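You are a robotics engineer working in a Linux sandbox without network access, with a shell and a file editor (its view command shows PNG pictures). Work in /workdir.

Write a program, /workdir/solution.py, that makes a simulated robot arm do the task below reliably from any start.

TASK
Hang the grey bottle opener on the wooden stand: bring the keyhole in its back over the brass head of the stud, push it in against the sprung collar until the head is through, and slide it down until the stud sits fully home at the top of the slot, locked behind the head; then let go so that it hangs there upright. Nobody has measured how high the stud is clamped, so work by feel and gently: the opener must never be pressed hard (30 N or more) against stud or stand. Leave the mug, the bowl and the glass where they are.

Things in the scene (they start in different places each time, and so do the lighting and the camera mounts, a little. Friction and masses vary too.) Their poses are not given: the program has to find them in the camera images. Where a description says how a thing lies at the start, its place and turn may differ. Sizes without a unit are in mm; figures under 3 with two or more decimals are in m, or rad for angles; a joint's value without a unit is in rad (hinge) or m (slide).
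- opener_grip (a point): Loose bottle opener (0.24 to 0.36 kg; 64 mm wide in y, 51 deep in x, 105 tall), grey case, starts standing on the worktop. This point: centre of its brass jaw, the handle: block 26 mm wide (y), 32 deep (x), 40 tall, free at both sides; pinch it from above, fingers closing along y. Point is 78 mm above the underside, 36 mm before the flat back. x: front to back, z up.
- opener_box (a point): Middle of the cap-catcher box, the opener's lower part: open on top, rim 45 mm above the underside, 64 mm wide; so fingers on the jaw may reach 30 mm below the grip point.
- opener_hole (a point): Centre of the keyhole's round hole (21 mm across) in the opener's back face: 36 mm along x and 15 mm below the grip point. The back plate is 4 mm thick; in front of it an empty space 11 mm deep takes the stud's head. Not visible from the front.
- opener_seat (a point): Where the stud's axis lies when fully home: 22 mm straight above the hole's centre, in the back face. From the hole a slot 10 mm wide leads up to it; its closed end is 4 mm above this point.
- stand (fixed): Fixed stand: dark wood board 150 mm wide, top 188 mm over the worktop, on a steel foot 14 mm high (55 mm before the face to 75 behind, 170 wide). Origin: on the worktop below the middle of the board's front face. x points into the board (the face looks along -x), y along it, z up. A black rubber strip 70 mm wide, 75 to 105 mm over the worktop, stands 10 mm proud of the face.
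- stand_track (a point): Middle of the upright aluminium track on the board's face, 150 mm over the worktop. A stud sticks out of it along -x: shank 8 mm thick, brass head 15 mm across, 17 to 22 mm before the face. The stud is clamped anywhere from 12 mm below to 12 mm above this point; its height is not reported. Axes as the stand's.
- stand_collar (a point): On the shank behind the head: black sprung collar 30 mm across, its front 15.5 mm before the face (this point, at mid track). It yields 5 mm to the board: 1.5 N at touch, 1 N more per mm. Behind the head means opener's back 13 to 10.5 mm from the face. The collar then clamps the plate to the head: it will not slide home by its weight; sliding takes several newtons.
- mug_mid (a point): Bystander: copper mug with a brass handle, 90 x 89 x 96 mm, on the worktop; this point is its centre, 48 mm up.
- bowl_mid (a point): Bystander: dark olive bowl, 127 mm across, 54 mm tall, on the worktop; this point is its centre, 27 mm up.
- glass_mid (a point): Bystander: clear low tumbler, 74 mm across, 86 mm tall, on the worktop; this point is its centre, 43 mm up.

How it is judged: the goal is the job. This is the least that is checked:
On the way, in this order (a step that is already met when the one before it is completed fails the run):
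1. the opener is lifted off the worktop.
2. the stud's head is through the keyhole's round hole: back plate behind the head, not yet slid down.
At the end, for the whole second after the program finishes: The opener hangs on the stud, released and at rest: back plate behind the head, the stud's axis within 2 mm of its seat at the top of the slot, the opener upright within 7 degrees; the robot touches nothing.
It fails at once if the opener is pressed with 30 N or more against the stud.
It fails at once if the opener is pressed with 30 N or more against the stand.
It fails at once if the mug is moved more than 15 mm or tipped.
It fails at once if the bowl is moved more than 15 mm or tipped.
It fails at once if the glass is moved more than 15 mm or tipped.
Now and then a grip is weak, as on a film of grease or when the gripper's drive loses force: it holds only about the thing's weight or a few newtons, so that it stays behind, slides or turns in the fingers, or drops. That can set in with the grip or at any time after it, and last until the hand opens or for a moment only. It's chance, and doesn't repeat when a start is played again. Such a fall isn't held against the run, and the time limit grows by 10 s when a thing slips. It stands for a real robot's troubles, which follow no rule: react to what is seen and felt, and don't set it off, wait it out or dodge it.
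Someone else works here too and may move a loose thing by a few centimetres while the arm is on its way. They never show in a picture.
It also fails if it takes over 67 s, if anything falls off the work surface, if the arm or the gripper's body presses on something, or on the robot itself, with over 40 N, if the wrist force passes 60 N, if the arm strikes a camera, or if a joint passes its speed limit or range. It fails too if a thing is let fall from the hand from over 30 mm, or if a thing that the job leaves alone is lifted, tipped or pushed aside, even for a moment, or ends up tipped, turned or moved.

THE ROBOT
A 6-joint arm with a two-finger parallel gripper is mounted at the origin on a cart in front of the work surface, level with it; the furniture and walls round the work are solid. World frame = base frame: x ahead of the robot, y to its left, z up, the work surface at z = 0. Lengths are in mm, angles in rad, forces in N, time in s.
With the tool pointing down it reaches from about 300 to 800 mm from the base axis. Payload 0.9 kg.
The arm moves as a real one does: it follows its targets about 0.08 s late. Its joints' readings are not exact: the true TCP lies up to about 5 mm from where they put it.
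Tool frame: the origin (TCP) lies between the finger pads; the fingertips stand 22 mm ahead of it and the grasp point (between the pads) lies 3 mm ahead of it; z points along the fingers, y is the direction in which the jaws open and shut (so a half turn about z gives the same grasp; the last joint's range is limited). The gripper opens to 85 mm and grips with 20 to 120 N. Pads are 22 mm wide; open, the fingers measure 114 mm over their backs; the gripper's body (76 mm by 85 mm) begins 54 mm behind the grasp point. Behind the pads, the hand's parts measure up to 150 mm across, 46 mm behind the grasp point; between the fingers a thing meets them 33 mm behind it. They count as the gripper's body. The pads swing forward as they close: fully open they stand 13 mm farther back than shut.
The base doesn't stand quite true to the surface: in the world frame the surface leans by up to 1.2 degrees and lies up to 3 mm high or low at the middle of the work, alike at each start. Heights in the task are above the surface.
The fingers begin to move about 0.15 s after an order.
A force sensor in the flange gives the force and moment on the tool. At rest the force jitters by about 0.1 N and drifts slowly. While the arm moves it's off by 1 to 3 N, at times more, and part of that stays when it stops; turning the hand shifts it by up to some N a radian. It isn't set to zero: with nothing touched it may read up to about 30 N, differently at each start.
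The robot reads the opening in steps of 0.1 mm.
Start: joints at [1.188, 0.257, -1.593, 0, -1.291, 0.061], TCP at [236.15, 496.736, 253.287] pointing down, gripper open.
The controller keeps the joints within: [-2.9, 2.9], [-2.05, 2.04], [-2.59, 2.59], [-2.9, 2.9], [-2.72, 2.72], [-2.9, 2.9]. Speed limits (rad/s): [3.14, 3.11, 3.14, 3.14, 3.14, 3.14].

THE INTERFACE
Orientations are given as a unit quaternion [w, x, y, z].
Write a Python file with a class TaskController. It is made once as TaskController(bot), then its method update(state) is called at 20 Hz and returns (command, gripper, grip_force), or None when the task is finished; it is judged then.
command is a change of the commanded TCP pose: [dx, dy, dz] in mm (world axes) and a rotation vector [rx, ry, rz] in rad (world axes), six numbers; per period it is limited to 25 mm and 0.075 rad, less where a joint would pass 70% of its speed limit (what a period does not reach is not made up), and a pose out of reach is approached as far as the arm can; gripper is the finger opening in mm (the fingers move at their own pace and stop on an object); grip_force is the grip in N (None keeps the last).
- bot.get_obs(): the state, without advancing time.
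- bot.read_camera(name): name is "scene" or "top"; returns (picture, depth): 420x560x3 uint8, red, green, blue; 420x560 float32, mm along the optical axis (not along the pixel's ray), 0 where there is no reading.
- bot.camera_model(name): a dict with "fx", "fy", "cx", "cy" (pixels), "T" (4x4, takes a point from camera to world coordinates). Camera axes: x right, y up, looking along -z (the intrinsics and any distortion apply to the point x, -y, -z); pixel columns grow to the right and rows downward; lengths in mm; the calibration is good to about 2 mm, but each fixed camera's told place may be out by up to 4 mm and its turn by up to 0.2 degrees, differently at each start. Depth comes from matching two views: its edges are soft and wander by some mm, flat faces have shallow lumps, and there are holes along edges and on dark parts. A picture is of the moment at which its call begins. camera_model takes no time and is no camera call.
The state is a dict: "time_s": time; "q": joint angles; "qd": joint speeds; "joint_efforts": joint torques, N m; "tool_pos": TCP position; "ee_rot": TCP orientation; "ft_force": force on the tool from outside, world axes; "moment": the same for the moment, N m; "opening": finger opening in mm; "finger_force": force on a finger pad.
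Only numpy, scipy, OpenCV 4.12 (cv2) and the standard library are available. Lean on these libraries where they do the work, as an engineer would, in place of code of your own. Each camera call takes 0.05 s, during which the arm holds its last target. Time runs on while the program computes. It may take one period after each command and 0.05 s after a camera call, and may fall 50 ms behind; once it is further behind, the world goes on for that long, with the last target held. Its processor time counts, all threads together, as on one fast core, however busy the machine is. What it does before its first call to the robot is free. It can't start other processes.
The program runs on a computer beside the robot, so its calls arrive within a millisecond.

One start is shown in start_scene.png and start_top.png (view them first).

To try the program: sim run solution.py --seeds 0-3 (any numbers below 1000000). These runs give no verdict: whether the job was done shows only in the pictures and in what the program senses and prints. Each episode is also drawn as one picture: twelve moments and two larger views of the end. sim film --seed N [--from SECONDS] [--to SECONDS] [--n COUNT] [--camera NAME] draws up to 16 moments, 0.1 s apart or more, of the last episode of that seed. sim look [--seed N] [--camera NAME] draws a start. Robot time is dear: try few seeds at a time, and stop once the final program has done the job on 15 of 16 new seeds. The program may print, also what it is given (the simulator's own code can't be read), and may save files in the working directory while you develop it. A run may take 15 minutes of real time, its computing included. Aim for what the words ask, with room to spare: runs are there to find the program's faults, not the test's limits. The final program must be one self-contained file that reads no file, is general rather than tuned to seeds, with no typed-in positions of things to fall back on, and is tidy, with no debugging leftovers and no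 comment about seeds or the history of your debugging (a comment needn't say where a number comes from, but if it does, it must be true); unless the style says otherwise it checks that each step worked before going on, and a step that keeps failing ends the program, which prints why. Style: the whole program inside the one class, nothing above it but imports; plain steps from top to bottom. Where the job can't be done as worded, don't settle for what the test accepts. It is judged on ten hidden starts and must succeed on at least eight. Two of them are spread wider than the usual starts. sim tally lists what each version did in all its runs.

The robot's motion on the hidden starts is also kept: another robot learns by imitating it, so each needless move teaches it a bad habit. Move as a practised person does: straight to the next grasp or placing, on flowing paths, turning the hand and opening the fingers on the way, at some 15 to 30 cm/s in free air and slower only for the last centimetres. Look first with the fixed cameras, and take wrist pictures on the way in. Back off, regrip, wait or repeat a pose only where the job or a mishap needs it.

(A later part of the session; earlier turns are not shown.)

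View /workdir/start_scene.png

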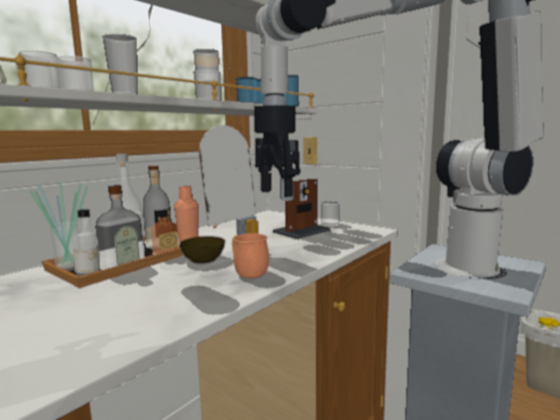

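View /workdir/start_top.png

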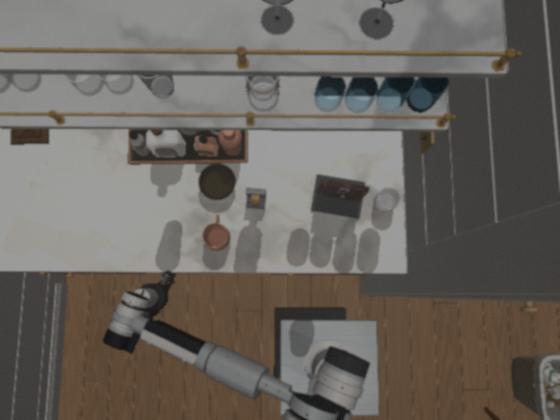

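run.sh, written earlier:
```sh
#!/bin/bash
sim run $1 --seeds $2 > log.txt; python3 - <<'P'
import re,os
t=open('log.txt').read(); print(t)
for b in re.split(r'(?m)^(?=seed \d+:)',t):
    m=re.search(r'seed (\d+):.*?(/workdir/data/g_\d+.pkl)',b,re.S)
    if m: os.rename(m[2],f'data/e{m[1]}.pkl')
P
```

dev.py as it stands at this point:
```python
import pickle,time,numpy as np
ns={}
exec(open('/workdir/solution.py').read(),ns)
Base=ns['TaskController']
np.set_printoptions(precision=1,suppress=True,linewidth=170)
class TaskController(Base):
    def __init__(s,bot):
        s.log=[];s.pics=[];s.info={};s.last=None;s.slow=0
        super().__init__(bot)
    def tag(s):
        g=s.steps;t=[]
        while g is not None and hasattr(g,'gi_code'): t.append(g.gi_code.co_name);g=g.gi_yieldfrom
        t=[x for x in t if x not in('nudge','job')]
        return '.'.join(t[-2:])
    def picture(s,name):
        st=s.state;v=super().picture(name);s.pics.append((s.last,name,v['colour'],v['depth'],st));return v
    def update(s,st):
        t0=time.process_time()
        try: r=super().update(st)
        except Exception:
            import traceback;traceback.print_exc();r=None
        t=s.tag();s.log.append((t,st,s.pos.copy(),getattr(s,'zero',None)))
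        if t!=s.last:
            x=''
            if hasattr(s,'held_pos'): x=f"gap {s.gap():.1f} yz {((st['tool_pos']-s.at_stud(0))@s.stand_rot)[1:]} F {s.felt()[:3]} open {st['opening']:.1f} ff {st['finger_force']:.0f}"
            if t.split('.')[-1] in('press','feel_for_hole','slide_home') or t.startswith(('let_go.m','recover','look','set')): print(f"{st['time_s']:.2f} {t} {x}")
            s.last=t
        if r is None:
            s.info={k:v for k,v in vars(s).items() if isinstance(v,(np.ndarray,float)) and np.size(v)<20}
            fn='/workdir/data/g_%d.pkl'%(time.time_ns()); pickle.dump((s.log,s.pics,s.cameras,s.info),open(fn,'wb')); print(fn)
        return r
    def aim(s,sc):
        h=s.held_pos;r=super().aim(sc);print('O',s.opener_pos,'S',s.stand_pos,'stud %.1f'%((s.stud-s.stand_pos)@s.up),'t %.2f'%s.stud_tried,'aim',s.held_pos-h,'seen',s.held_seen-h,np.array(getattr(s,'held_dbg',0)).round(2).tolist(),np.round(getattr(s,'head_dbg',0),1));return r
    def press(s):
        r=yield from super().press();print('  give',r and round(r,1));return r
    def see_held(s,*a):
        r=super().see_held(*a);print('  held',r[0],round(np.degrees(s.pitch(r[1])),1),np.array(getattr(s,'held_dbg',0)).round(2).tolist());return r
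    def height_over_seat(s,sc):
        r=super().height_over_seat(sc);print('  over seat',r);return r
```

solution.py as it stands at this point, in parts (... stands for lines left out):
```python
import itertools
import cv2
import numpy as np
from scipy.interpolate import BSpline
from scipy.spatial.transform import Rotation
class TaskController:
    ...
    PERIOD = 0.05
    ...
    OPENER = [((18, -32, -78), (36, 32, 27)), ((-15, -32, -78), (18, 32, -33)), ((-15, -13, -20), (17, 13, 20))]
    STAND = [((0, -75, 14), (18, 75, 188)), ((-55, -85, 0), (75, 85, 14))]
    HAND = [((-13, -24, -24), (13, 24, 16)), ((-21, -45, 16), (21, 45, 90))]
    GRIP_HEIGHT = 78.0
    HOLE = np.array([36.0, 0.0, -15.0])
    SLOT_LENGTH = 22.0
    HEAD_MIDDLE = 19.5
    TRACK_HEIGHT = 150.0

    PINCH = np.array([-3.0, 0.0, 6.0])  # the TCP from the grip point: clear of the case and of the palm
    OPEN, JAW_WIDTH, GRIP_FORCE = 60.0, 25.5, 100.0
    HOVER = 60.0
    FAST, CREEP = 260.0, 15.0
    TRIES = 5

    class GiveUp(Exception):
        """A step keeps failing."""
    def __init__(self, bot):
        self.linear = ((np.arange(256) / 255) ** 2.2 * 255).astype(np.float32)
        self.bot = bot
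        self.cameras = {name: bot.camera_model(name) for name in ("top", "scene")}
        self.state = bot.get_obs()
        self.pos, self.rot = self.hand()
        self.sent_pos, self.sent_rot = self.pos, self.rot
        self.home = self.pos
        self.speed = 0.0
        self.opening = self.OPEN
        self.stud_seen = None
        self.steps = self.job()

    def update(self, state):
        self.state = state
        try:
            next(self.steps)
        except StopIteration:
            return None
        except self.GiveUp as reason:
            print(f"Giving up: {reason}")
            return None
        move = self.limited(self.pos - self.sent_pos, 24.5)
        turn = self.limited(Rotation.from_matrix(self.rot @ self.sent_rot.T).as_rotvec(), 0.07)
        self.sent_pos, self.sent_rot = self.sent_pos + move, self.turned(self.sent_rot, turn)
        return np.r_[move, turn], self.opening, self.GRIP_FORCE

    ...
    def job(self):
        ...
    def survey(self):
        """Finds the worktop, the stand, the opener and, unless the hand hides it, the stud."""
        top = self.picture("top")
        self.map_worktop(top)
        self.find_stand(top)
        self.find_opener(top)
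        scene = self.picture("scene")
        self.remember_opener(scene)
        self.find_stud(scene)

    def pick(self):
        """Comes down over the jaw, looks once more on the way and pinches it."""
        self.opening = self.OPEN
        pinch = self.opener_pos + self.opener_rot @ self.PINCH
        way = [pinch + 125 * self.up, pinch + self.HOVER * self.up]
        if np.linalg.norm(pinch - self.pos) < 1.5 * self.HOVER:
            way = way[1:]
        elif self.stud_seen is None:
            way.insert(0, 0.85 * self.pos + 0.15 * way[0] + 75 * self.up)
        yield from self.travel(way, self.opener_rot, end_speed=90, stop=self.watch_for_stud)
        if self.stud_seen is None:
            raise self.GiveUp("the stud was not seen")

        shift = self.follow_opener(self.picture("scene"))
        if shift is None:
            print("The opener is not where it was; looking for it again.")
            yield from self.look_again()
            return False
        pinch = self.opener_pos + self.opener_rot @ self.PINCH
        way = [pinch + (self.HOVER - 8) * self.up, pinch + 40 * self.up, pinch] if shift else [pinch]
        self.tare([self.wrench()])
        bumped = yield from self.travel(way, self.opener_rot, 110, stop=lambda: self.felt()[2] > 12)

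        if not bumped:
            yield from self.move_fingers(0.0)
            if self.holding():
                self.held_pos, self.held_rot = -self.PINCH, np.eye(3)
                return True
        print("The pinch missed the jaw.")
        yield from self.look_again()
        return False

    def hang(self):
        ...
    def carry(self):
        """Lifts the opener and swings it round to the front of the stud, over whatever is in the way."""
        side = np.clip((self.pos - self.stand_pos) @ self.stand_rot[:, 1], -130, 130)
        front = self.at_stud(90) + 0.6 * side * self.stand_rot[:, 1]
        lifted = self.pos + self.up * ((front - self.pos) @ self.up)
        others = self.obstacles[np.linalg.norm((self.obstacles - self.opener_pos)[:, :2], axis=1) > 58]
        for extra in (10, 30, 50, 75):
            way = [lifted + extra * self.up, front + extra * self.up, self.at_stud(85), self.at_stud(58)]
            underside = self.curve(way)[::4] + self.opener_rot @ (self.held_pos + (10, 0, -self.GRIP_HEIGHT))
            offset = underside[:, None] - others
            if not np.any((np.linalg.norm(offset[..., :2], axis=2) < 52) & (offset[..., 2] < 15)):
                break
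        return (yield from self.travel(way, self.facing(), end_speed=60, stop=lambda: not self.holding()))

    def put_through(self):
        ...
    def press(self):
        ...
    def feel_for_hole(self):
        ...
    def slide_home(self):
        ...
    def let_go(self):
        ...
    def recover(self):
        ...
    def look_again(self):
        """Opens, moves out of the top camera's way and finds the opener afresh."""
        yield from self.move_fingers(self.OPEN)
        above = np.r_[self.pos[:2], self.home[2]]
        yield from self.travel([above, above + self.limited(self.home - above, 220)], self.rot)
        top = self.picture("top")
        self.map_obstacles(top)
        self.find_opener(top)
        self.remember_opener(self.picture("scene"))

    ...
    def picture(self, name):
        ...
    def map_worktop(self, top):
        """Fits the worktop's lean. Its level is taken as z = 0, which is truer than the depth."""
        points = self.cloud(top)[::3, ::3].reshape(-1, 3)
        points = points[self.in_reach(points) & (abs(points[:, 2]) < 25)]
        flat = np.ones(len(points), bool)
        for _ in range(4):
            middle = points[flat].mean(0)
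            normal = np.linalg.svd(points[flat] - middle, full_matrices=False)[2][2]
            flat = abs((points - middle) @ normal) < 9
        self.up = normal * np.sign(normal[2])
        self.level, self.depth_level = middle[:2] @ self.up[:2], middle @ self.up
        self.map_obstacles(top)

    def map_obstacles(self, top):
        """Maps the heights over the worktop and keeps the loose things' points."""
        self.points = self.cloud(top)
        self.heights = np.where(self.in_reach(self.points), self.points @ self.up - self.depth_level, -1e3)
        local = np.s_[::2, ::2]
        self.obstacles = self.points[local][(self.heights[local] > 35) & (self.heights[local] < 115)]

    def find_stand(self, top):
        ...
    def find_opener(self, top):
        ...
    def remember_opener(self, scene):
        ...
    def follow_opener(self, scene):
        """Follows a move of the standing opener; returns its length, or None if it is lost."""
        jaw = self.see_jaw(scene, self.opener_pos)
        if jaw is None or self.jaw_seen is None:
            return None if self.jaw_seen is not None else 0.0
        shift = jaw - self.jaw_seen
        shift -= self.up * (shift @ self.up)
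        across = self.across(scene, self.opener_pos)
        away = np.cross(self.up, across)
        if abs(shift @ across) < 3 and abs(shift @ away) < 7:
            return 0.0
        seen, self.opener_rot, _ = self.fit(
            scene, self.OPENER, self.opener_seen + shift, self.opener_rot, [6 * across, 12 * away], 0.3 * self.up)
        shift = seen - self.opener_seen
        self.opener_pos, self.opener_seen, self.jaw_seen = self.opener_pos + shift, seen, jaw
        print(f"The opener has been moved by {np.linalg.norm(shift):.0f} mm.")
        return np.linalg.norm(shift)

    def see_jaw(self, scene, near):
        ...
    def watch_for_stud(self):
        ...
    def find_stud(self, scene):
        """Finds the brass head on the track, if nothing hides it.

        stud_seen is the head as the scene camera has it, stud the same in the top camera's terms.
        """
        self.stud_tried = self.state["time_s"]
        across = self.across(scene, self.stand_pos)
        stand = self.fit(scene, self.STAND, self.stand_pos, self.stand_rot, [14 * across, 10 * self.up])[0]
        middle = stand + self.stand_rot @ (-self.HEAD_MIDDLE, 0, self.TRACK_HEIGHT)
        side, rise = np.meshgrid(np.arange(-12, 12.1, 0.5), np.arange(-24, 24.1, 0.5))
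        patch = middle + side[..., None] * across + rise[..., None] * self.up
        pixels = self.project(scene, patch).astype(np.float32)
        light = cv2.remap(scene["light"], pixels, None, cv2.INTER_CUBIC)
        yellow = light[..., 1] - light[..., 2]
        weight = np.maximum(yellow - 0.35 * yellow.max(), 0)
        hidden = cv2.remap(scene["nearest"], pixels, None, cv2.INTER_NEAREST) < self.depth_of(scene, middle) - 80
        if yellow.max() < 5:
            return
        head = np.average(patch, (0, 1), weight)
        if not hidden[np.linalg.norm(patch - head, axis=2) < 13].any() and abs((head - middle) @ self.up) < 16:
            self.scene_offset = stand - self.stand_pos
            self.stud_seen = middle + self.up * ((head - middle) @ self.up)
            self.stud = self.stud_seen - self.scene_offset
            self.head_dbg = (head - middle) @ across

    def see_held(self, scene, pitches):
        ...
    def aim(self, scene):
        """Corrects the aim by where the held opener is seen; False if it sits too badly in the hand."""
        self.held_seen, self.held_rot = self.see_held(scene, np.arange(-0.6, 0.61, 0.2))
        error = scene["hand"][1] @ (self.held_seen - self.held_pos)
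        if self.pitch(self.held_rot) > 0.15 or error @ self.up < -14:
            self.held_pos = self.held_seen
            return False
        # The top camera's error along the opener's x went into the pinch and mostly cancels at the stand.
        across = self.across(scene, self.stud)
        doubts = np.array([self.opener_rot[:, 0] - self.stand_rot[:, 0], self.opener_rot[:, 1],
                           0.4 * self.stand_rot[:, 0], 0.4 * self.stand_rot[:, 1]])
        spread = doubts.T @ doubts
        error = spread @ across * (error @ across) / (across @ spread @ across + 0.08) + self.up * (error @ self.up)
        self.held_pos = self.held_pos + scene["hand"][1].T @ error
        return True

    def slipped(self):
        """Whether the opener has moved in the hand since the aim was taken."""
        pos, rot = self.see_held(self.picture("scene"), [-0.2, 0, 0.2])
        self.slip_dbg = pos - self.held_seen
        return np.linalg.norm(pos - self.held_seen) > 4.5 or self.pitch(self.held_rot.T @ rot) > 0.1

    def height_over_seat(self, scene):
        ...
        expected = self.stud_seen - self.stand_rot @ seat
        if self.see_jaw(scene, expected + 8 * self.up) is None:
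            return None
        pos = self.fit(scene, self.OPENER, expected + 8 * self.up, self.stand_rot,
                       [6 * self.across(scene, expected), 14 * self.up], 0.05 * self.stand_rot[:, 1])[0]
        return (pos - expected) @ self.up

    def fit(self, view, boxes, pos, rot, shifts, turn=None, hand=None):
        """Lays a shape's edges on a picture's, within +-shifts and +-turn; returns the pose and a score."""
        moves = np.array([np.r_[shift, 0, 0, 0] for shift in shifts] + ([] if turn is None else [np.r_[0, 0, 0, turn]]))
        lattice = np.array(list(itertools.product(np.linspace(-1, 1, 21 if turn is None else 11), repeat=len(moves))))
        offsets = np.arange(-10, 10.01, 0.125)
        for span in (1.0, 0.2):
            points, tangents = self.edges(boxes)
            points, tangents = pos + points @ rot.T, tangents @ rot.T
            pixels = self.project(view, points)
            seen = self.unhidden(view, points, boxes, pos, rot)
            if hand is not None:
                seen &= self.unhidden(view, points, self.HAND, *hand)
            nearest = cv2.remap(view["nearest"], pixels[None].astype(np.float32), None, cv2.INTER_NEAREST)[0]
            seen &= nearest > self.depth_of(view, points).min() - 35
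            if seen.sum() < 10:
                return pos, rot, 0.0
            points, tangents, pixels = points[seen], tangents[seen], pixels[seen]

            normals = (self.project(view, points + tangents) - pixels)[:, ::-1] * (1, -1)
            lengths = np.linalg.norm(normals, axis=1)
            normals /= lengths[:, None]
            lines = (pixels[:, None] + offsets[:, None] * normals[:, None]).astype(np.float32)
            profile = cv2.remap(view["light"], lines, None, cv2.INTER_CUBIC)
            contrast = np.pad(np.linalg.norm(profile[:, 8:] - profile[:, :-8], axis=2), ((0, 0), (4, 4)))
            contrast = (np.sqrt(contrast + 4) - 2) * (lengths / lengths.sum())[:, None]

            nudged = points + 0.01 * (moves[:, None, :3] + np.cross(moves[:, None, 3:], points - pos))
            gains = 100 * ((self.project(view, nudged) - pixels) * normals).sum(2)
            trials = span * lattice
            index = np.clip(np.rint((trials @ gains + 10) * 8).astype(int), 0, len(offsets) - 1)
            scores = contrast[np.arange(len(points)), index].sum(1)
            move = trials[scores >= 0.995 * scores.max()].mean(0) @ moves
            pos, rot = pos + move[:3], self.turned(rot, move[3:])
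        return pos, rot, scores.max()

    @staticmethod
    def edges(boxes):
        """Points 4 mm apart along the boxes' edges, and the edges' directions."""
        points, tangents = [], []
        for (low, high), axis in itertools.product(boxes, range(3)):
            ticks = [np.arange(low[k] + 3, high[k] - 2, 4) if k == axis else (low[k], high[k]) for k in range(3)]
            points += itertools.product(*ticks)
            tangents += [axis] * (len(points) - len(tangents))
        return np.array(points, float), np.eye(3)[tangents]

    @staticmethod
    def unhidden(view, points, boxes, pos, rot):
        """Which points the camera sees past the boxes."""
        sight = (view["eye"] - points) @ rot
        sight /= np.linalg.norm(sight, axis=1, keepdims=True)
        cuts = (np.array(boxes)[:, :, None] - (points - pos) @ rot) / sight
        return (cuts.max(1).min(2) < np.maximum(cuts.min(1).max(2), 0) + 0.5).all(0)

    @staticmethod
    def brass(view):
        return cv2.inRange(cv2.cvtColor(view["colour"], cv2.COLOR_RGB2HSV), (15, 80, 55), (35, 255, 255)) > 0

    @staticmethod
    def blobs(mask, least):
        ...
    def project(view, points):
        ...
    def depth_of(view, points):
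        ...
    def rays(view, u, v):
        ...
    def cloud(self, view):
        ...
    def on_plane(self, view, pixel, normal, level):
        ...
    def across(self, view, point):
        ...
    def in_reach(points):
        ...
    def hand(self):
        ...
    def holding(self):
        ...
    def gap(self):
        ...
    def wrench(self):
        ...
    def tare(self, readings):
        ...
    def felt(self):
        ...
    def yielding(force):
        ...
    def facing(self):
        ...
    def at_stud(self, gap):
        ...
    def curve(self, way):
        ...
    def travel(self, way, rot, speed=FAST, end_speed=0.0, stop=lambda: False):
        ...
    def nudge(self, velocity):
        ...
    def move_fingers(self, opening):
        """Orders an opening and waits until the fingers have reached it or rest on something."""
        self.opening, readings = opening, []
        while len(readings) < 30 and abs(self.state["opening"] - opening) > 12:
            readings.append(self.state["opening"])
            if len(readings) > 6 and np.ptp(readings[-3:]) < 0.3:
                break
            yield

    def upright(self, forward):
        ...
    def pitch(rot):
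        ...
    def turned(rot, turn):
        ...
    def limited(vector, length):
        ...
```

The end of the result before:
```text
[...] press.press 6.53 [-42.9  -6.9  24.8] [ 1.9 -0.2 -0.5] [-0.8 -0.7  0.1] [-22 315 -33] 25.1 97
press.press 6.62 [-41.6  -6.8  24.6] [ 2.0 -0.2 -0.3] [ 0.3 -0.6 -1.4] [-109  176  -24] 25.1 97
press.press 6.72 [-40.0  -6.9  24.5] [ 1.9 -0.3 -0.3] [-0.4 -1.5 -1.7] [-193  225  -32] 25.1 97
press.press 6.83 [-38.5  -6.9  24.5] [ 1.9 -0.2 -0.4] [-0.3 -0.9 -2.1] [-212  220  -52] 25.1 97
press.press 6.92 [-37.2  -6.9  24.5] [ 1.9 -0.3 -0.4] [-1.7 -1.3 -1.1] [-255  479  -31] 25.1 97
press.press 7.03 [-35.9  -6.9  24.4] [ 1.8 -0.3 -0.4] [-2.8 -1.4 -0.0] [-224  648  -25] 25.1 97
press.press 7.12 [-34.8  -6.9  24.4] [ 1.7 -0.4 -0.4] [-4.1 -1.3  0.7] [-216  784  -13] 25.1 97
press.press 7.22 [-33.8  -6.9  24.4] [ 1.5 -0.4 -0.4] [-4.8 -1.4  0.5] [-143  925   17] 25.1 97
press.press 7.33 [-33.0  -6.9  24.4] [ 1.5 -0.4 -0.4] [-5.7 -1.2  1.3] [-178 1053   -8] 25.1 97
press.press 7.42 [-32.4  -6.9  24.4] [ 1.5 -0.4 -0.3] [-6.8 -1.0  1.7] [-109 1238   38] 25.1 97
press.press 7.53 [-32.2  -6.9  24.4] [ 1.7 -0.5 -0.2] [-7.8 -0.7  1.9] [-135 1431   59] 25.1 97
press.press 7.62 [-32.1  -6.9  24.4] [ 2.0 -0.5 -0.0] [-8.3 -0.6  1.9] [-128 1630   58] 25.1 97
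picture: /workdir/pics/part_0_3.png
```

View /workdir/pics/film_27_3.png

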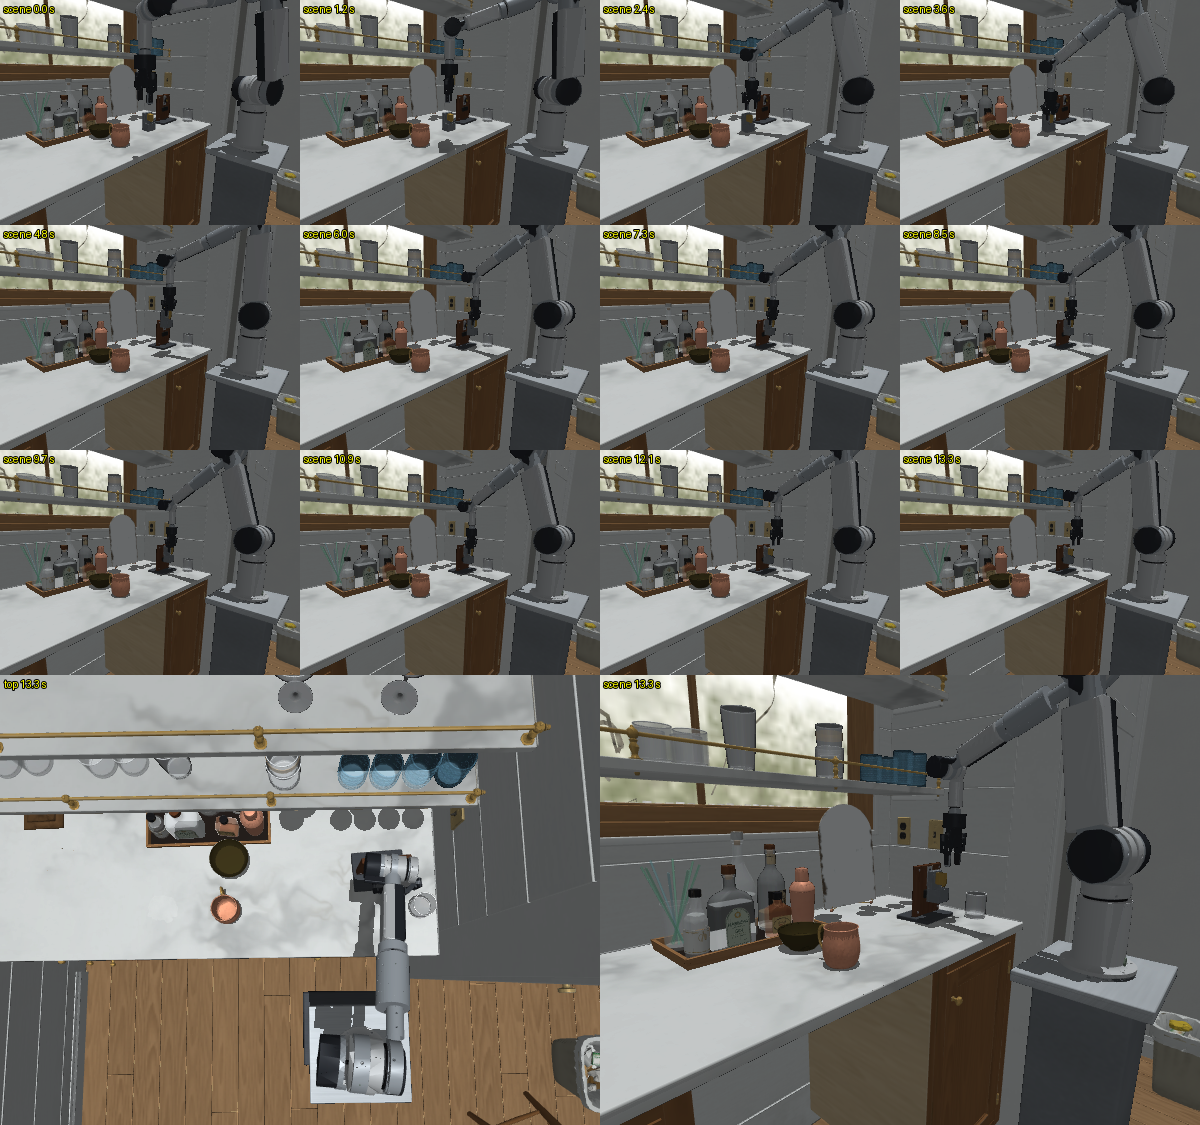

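```bash
cd /workdir; cat > rp.py <<'E'
import pickle,cv2,numpy as np,sys,time
from solution import TaskController as T
np.set_printoptions(precision=1,suppress=True,linewidth=170)
class B:
    def __init__(s,seed):
        s.log,s.pics,s.cams,s.info=pickle.load(open(f'data/e{seed}.pkl','rb'));s.i=0
    def get_obs(s): return s.pics[min(s.i,len(s.pics)-1)][4]
    def camera_model(s,c): return s.cams[c]
    def read_camera(s,c): p=s.pics[s.i];assert p[1]==c;s.i+=1;return p[2],p[3]
def pic(c,i):
    c.bot.i=i;c.state=c.bot.get_obs();return c.picture(c.bot.pics[i][1])
def tile(c,v,pos,rot,hand=None,r=26,boxes=None,size=384):
    boxes=boxes or c.OPENER
    P=pos+c.edges(boxes)[0]@rot.T;k=c.unhidden(v,P,boxes,pos,rot)
    if hand: k&=c.unhidden(v,P,c.HAND,*hand)
    px=c.project(v,P[k]);m=px.mean(0).astype(int)
    im=v['colour'][m[1]-r:m[1]+r,m[0]-r:m[0]+r,::-1]
    im=cv2.resize(cv2.normalize(im,None,0,255,cv2.NORM_MINMAX),(size,size),interpolation=cv2.INTER_CUBIC)
    for q in px: cv2.circle(im,tuple(((q-m+r+.5)*size/2/r).astype(int)),1,(0,255,0),-1)
    return im
if __name__=='__main__':
  rows=[]
  for s in map(int,sys.argv[1:]):
    c=T(B(s));c.survey();i=2
    while c.stud_seen is None: c.find_stud(pic(c,i));i+=1
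    r=[tile(c,pic(c,1),c.opener_seen,c.opener_rot)]
    v=pic(c,i);j=c.jaw_seen;print(c.see_jaw(v,c.opener_pos)-j);c.follow_opener(v);r.append(tile(c,v,c.opener_seen,c.opener_rot))
    c.held_pos,c.held_rot=-c.PINCH,np.eye(3)
    for k in(1,2):
        v=pic(c,i+k);p,R=c.see_held(v,[0]);hp,hr=v['hand'];hp=hp+c.scene_offset;print(s,p)
        r.append(tile(c,v,hp+hr@p,hr@R,(hp,hr)))
    v=pic(c,len(c.bot.pics)-1);r.append(tile(c,v,c.stud_seen-c.stand_rot@(c.HOLE+(-6.5,0,22)),c.stand_rot))
    rows.append(np.hstack(r))
  cv2.imwrite('a.png',np.vstack(rows))
E
python3 rp.py 0 1 2 3
```

View /workdir/a.png

```text
[ 0.2  0.1 -1.2]
0 [ 4.4  1.4 -6.2]
0 [ 5.4  2.5 -6.7]
[-0.5  1.   0.1]
1 [ 8.5  2.4 -9.3]
1 [ 9.2  2.9 -9.1]
[17.6 -8.2 -0.1]
The opener has been moved by 18 mm.
2 [ 5.5  2.2 -7. ]
2 [ 6.2  2.8 -6.9]
[-14.   22.3  -1. ]
The opener has been moved by 17 mm.
3 [ 5.   1.1 -7.1]
3 [ 2.  -0.6 -6.1]
```

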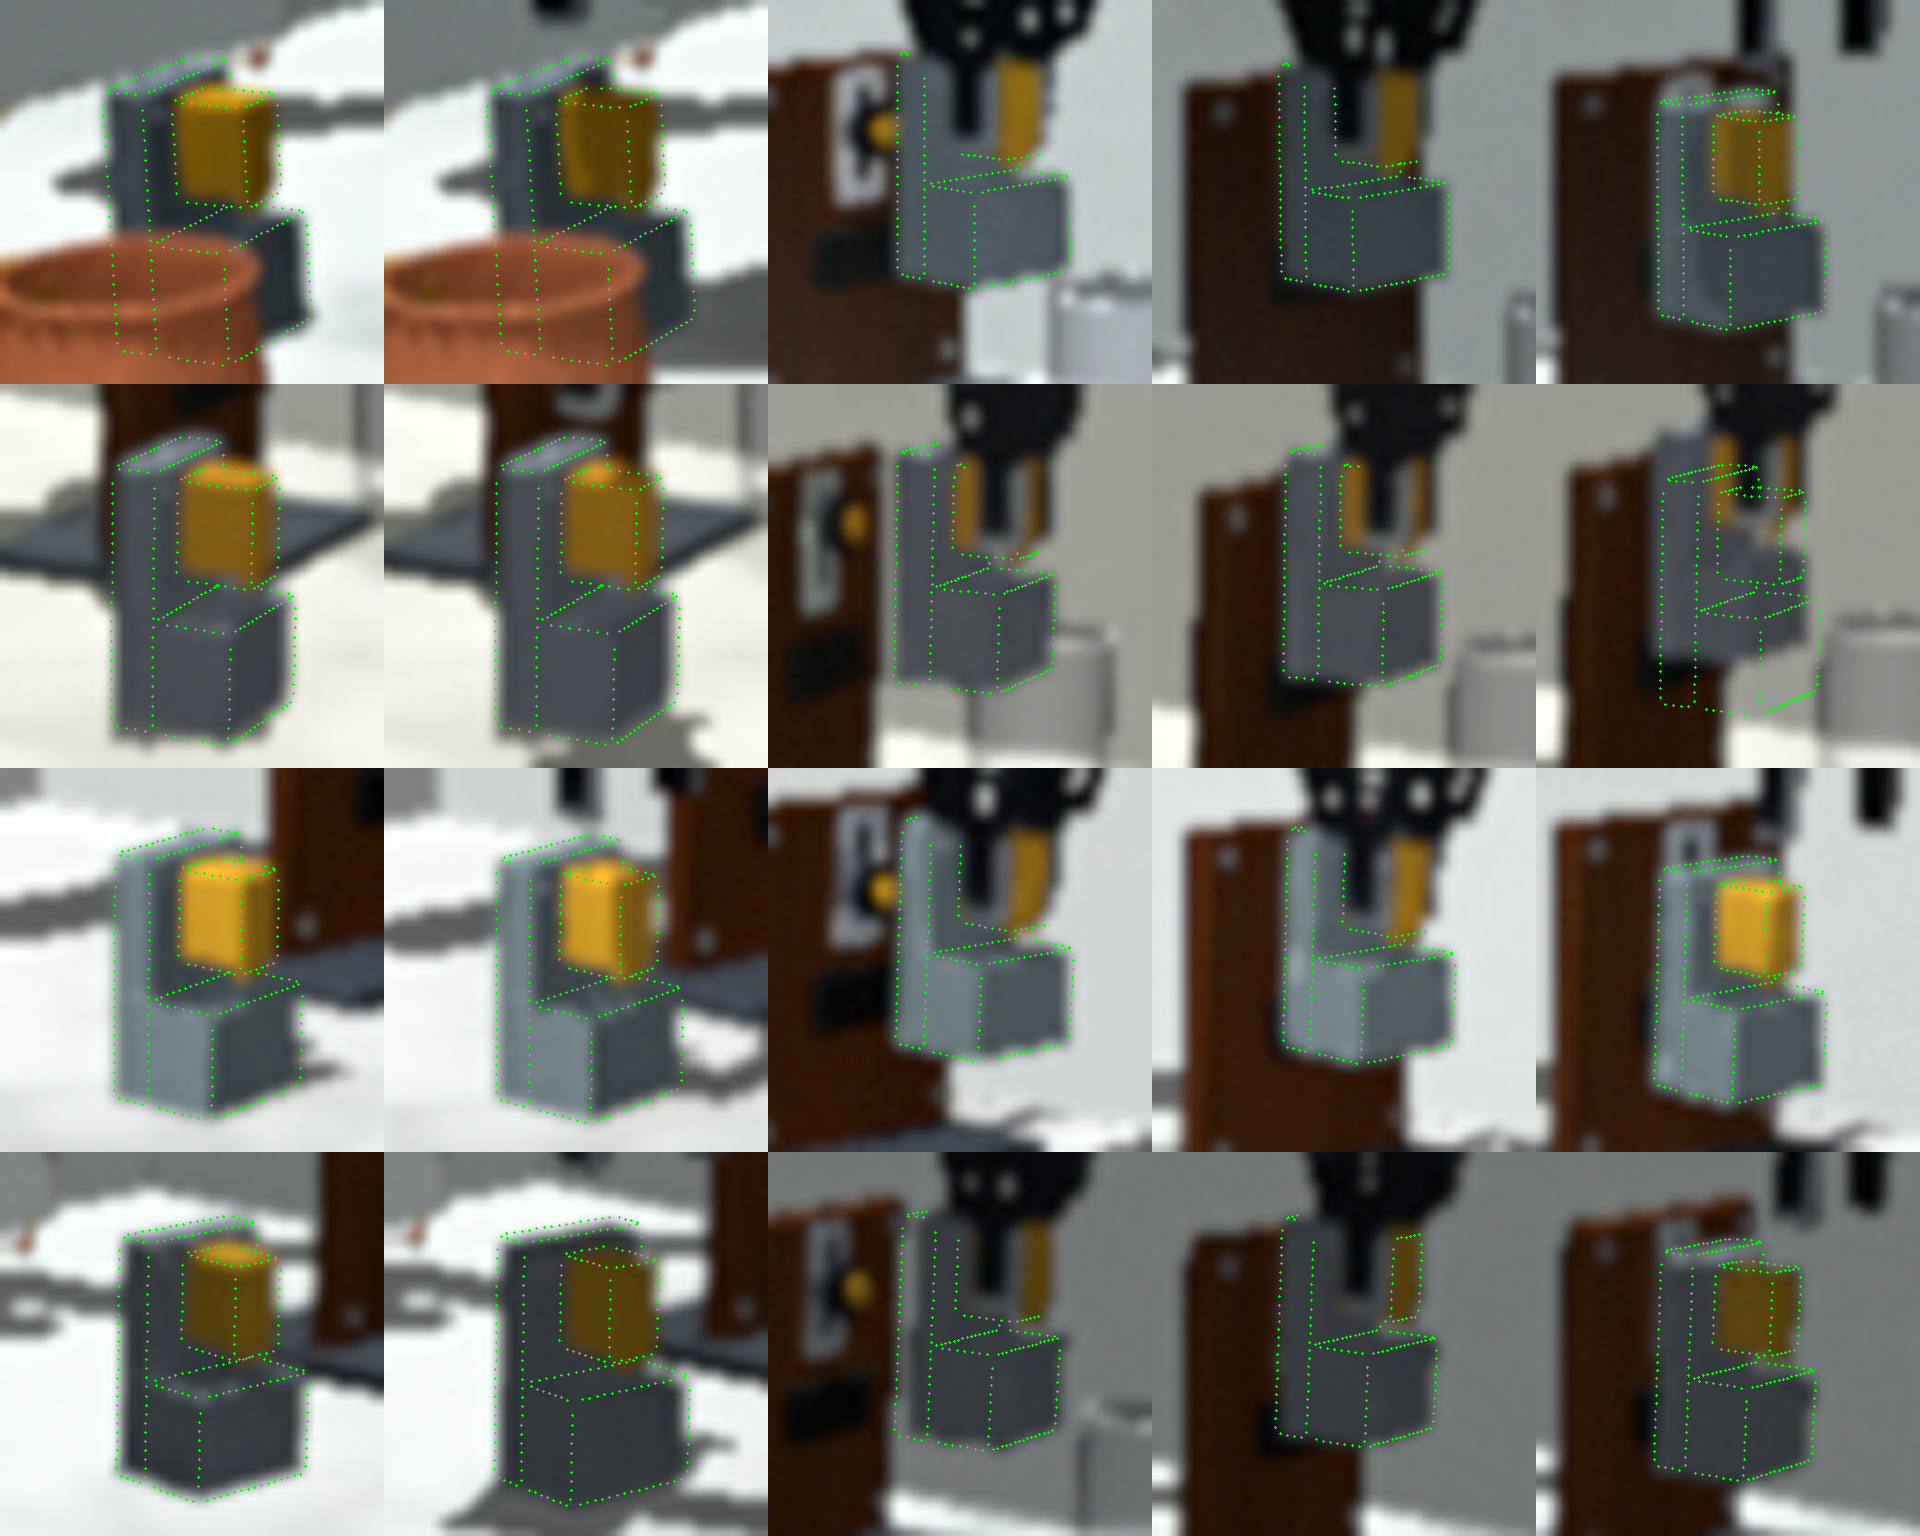

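```bash
cd /workdir; python3 - <<'E'
s=open('solution.py').read()
def R(a,b):
    global s
    assert s.count(a)==1,(s.count(a),a)
    s=s.replace(a,b)
def F(name,new):
    "replace a whole method"
    global s
    i=s.index(f'    def {name}(');j=min(x for x in(s.find('\n    def ',i+5),s.find('\n    @static',i+5),s.find('\n    # ---',i+5)) if x>0)
    s=s[:i]+new.strip('\n')+'\n'+s[j:]
R("OPEN, JAW_WIDTH, GRIP_FORCE = 60.0, 25.5, 100.0","OPEN, JAW_WIDTH = 60.0, 25.5\n    LIGHT_GRIP, FIRM_GRIP = 30.0, 100.0")
R("self.opening = self.OPEN\n        self.stud_seen","self.opening, self.grip = self.OPEN, self.LIGHT_GRIP\n        self.stud_seen")
R("self.opening, self.GRIP_FORCE","self.opening, self.grip")
R("self.opening, readings = opening, []","self.opening, self.grip, readings = opening, self.LIGHT_GRIP, []")
R("""                self.held_pos, self.held_rot = -self.PINCH, np.eye(3)
                return True
""","""                self.held_pos, self.held_rot, self.grip = -self.PINCH, np.eye(3), self.FIRM_GRIP
                return True
""")
# background suppression
R("""            profile = cv2.remap(view["light"], lines, None, cv2.INTER_CUBIC)
            contrast = np.pad(np.linalg.norm(profile[:, 8:] - profile[:, :-8], axis=2), ((0, 0), (4, 4)))
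""","""            steps = self.steps_along(view["light"], lines)
            contrast = np.linalg.norm(steps, axis=2)
            if behind is not None:
                contrast = np.minimum(contrast, np.linalg.norm(steps - self.steps_along(behind, lines), axis=2))
""")
R("turn=None, hand=None):\n        \"\"\"Lays a shape's edges on a picture's, within +-shifts and +-turn; returns the pose and a score.\"\"\"",
"""turn=None, hand=None, behind=None):
        \"\"\"Lays a shape's edges on a picture's, within +-shifts and +-turn; returns the pose and a score.

        Edges hidden by the hand at the pose `hand`, or also present in the picture `behind`, do not count.
        \"\"\"""")
R("""    @staticmethod
    def edges(""","""    @staticmethod
    def steps_along(image, lines):
        \"\"\"The change of colour over one pixel, along lines sampled eight times a pixel.\"\"\"
        profile = cv2.remap(image, lines, None, cv2.INTER_CUBIC)
        return np.pad(profile[:, 8:] - profile[:, :-8], ((0, 0), (4, 4), (0, 0)))

    @staticmethod
    def edges(""")
R("self.scene_offset = stand - self.stand_pos","self.scene_offset, self.backdrop = stand - self.stand_pos, scene[\"light\"]")
R("weight = np.maximum(yellow - 0.35 * yellow.max(), 0)","weight = np.clip(yellow / yellow.max() - 0.25, 0, 0.3)")
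F("see_held",'''
    def see_held(self, scene, guess, pitches):
        """The pose of the held opener in the hand's frame, as the scene camera has it."""
        hand_pos, hand_rot = hand = scene["hand"][0] + self.scene_offset, scene["hand"][1]
        pos, rot, axis = hand_pos + hand_rot @ guess, hand_rot @ self.held_rot, hand_rot[:, 1]
        shifts = [14 * self.across(scene, pos), 16 * self.up]
        best = self.fit(scene, self.OPENER, pos, rot, shifts, None, hand, self.backdrop)
        turned = max((self.fit(scene, self.OPENER, pos, self.turned(rot, pitch * axis), shifts, 0.1 * axis,
                               hand, self.backdrop) for pitch in pitches), key=lambda found: found[2])
        self.held_dbg = best[2], turned[2], np.degrees(Rotation.from_matrix(rot.T @ turned[1]).as_rotvec()[1])
        if turned[2] > 1.12 * best[2]:
            best = turned
        return hand_rot.T @ (best[0] - hand_pos), hand_rot.T @ best[1]
''')
R("self.see_held(scene, np.arange","self.see_held(scene, self.held_pos, np.arange")
R('self.see_held(self.picture("scene"), [-0.2','self.see_held(self.picture("scene"), self.held_seen, [-0.2')
R("        self.slip_dbg = pos - self.held_seen\n","")
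R("""        seen, self.opener_rot, _ = self.fit(
            scene, self.OPENER, self.opener_seen + shift, self.opener_rot, [6 * across, 12 * away], 0.3 * self.up)
        shift = seen - self.opener_seen
        self.opener_pos, self.opener_seen, self.jaw_seen = self.opener_pos + shift, seen, jaw
""","""        seen, self.opener_rot, _ = self.fit(
            scene, self.OPENER, self.opener_seen + shift, self.opener_rot, [6 * across, 4 * self.up], 0.3 * self.up)
        shift = seen - self.opener_seen
        shift -= self.up * (shift @ self.up)
        self.opener_pos, self.opener_seen, self.jaw_seen = self.opener_pos + shift, self.opener_seen + shift, jaw
""")
R("""        local = np.s_[::2, ::2]
        self.obstacles = self.points[local][(self.heights[local] > 35) & (self.heights[local] < 115)]
""","""        self.obstacles = self.points[(self.heights > 35) & (self.heights < 115)]
""")
R("""        others = self.obstacles[np.linalg.norm((self.obstacles - self.opener_pos)[:, :2], axis=1) > 58]
""","""        others = self.bystanders
""")
R("""        self.find_opener(top)
        scene =""","""        self.find_opener(top)
        self.find_bystanders()
        scene =""")
R("""        self.map_obstacles(top)
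        self.find_opener(top)
""","""        self.map_heights(top)
        self.find_opener(top)
        self.find_bystanders()
""")
R("        self.map_obstacles(top)\n","        self.map_heights(top)\n")
F("map_obstacles",'''
    def map_heights(self, top):
        self.points = self.cloud(top)
        self.heights = np.where(self.in_reach(self.points), self.points @ self.up - self.depth_level, -1e3)

    def find_bystanders(self):
        """Keeps the points of the things that stand about, other than the opener and the stand."""
        patches = self.blobs((self.heights > 35) & (self.heights < 115), 12)
        points = np.vstack([self.points[patch][::3] for patch in patches])
        on_stand = (abs((points - self.stand_pos) @ self.stand_rot)[:, :2] < (60, 100)).all(1)
        on_opener = np.linalg.norm((points - self.opener_pos)[:, :2], axis=1) < 62
        self.bystanders = points[~on_stand & ~on_opener]
''')
R("        others = self.bystanders\n","")
R("underside[:, None] - others","underside[:, None] - self.bystanders")
R("                break\n        return (yield from self.travel(way, self.facing()","                break\n        self.extra_dbg=extra\n        return (yield from self.travel(way, self.facing()")
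open('solution.py','w').write(s)
open('ed.py','w').write('''s=open('solution.py').read()
def R(a,b):
    global s
    assert s.count(a)==1,(s.count(a),a)
    s=s.replace(a,b)
def F(name,new):
    global s
    i=s.index(f'    def {name}(');j=min(x for x in(s.find('\\n    def ',i+5),s.find('\\n    @static',i+5),s.find('\\n    # ---',i+5),len(s)) if x>0)
    s=s[:i]+new.strip('\\n')+'\\n'+s[j:]
def W(): open('solution.py','w').write(s)
''')
E
sed -i 's/c.see_held(v,\[0\])/c.see_held(v,c.held_pos,[0])/' rp.py; sed -i "s/,'t %.2f'%s.stud_tried/,'t %.2f'%s.stud_tried,'extra',getattr(s,'extra_dbg',0)/" dev.py; python3 rp.py 0 1 2 3; ./run.sh dev.py 4-9
```

```text
[ 0.2  0.1 -1.2]
0 [ 4.3  1.3 -6.2]
0 [ 6.3  3.4 -6.4]
[-0.5  1.   0.1]
1 [ 8.5  2.4 -9.3]
1 [ 9.6  3.1 -8.8]
[17.6 -8.2 -0.1]
The opener has been moved by 19 mm.
2 [ 5.5  2.1 -7. ]
2 [ 6.5  3.2 -6.9]
[-14.   22.3  -1. ]
The opener has been moved by 26 mm.
3 [-0.1 -1.7 -5.5]
3 [ 2.  -0.6 -6. ]
seed 4: ran (12.07 s, 0.17 s of it while the program computed)
  peaks (forces smoothed over 0.04 s; joint_speed as a share of its limit): {'wrist_N': 16.74, 'joint_speed': 0.19}
  printed:
      held [ 2.9 -0.2 -6.2] 0.0 [1.43, 1.47, -5.08]
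    O [404.1 190.7  76.6] S [622.8 -10.9   1. ] stud 157.3 t 0.94 extra 10 aim [ 0.1 -0.3 -0.2] seen [-0.1 -0.2 -0.2] [1.43, 1.47, -5.08] 1.3
    5.67 press.press gap 30.5 yz [0.5 0.7] F [ 0.  -0.2  0.2] open 24.8 ff 98
      give 5.0
      held [ 3.3  0.7 -6.2] 0.0 [1.34, 1.34, -5.8]
    7.42 hang.slide_home gap 10.0 yz [0.1 0.1] F [-8.9  0.6  1.3] open 24.8 ff 97
    9.62 let_go.move_fingers gap 10.5 yz [ -0.1 -22.2] F [-8.9 -1.3  9.6] open 24.8 ff 98
      over seat 3.360000000000016
    Giving up: no recovery yet
    /workdir/data/g_1799225251314990724.pkl
seed 5: ran (12.23 s, 0.23 s of it while the program computed)
  peaks (forces smoothed over 0.04 s; joint_speed as a share of its limit): {'wrist_N': 12.66, 'joint_speed': 0.2}
  printed:
      held [ 6.3  2.9 -6.7] 0.0 [0.91, 0.92, -1.54]
    O [434.4 295.4  77.6] S [528.1 -53.   -0.9] stud 149.2 t 0.20 extra 10 aim [-0.2  5.5 -0.7] seen [ 3.3  2.9 -0.7] [0.91, 0.92, -1.54] -1.8
    5.78 press.press gap 30.2 yz [0.4 0.9] F [-0.   0.   0.3] open 24.8 ff 98
      give 4.9
      held [ 6.   2.7 -7.1] 0.0 [0.86, 0.88, -1.93]
    7.43 hang.slide_home gap 12.5 yz [ 0.3 -0.1] F [-9.2  0.3  1.7] open 24.8 ff 98
    9.78 let_go.move_fingers gap 12.6 yz [  1.1 -23.9] F [-7.9 -0.   9.1] open 24.8 ff 99
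      over seat -5.519999999999984
    The opener hangs on the stud.
    /workdir/data/g_1799225250159136158.pkl
seed 6: ran (12.37 s, 0.17 s of it while the program computed)
  peaks (forces smoothed over 0.04 s; joint_speed as a share of its limit): {'wrist_N': 14.81, 'joint_speed': 0.27}
  printed:
      held [ 3.5  0.3 -5. ] 0.0 [1.96, 2.0, 0.5]
    O [443.8 280.6  77. ] S [543.8  58.7   0.2] stud 155.9 t 0.20 extra 10 aim [0.3 0.6 1. ] seen [0.5 0.3 1. ] [1.96, 2.0, 0.5] -0.6
    5.92 press.press gap 30.1 yz [0.3 0.8] F [ 0.1 -0.1  0.3] open 25.0 ff 98
      give 4.9
      held [ 4.   0.6 -5.8] 0.0 [1.97, 1.97, -0.51]
    7.62 hang.slide_home gap 11.6 yz [ 0.3 -0. ] F [-9.1  0.1  1.8] open 25.0 ff 98
    9.93 let_go.move_fingers gap 11.9 yz [  0.2 -23.1] F [-10.   -0.1  11.4] open 25.0 ff 99
      over seat -2.6097297297297204
    The opener hangs on the stud.
    /workdir/data/g_1799225250019247538.pkl
seed 7: ran (12.72 s, 0.17 s of it while the program computed)
  peaks (forces smoothed over 0.04 s; joint_speed as a share of its limit): {'wrist_N': 15.17, 'joint_speed': 0.2}
  printed:
      held [ 6.7  3.6 -8.2] 0.0 [0.86, 0.89, -1.72]
    O [545.6 354.2  79.8] S [489.8 -64.8  -2.3] stud 140.5 t 0.19 extra 10 aim [ 0.2  5.9 -2.2] seen [ 3.7  3.6 -2.2] [0.86, 0.89, -1.72] -0.9
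    6.42 press.press gap 30.2 yz [0.4 0.8] F [ 0.1 -0.2  0. ] open 25.3 ff 97
      give 5.1
      held [ 5.2  2.1 -7.4] 0.0 [0.8, 0.79, 2.37]
    7.92 hang.slide_home gap 12.6 yz [ 0.6 -0.5] F [-8.9  0.8  1.2] open 25.1 ff 97
    10.27 let_go.move_fingers gap 13.2 yz [  1.9 -24.6] F [-9.3  0.1 10.3] open 25.1 ff 100
      over seat 0.9066666666666502
    The opener hangs on the stud.
    /workdir/data/g_1799225250827427976.pkl
seed 8: ran (5.36 s, 0.06 s of it while the program computed)
  peaks (forces smoothed over 0.04 s; joint_speed as a share of its limit): {'wrist_N': 13.96, 'joint_speed': 0.18}; upsets: ['opener was moved 16 mm at 1.9 s']
  printed:
    The opener has been moved by 17 mm.
    The opener slipped out of the hand.
    Giving up: no recovery yet
    /workdir/data/g_1799225260242512840.pkl
seed 9: ran (12.92 s, 0.27 s of it while the program computed)
  peaks (forces smoothed over 0.04 s; joint_speed as a share of its limit): {'wrist_N': 15.35, 'joint_speed': 0.23}; upsets: ['opener was moved 22 mm at 1.7 s']
  printed:
    The opener has been moved by 22 mm.
      held [ 3.8  0.3 -8.1] 0.0 [1.59, 1.69, 3.25]
    O [496.5 283.4  78.1] S [555.4 -12.4   0.1] stud 159.9 t 0.17 extra 10 aim [ 0.4  0.9 -2.1] seen [ 0.8  0.3 -2.1] [1.59, 1.69, 3.25] -0.7
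    6.12 press.press gap 30.2 yz [-0.1  0.9] F [-0.1 -0.2  0.1] open 24.8 ff 103
      give 5.0
      held [ 4.7  0.8 -8.6] 0.0 [1.26, 1.26, 1.49]
    7.82 hang.slide_home gap 10.7 yz [-0.6  0.5] F [-8.9 -0.8  3.3] open 24.8 ff 103
    10.42 let_go.move_fingers gap 11.9 yz [ -2.8 -22. ] F [-8.5 -0.4 10.9] open 24.8 ff 104
      over seat -3.0782608695652063
    The opener hangs on the stud.
    /workdir/data/g_1799225262393926909.pkl
seed 4 drawn, picture: /workdir/pics/film_33_4.png
seed 5 drawn, picture: /workdir/pics/film_33_5.png
seed 6 drawn, picture: /workdir/pics/film_33_6.png
seed 7 drawn, picture: /workdir/pics/film_33_7.png
seed 8 drawn, picture: /workdir/pics/film_33_8.png
seed 9 drawn, picture: /workdir/pics/film_33_9.png
6 run
```

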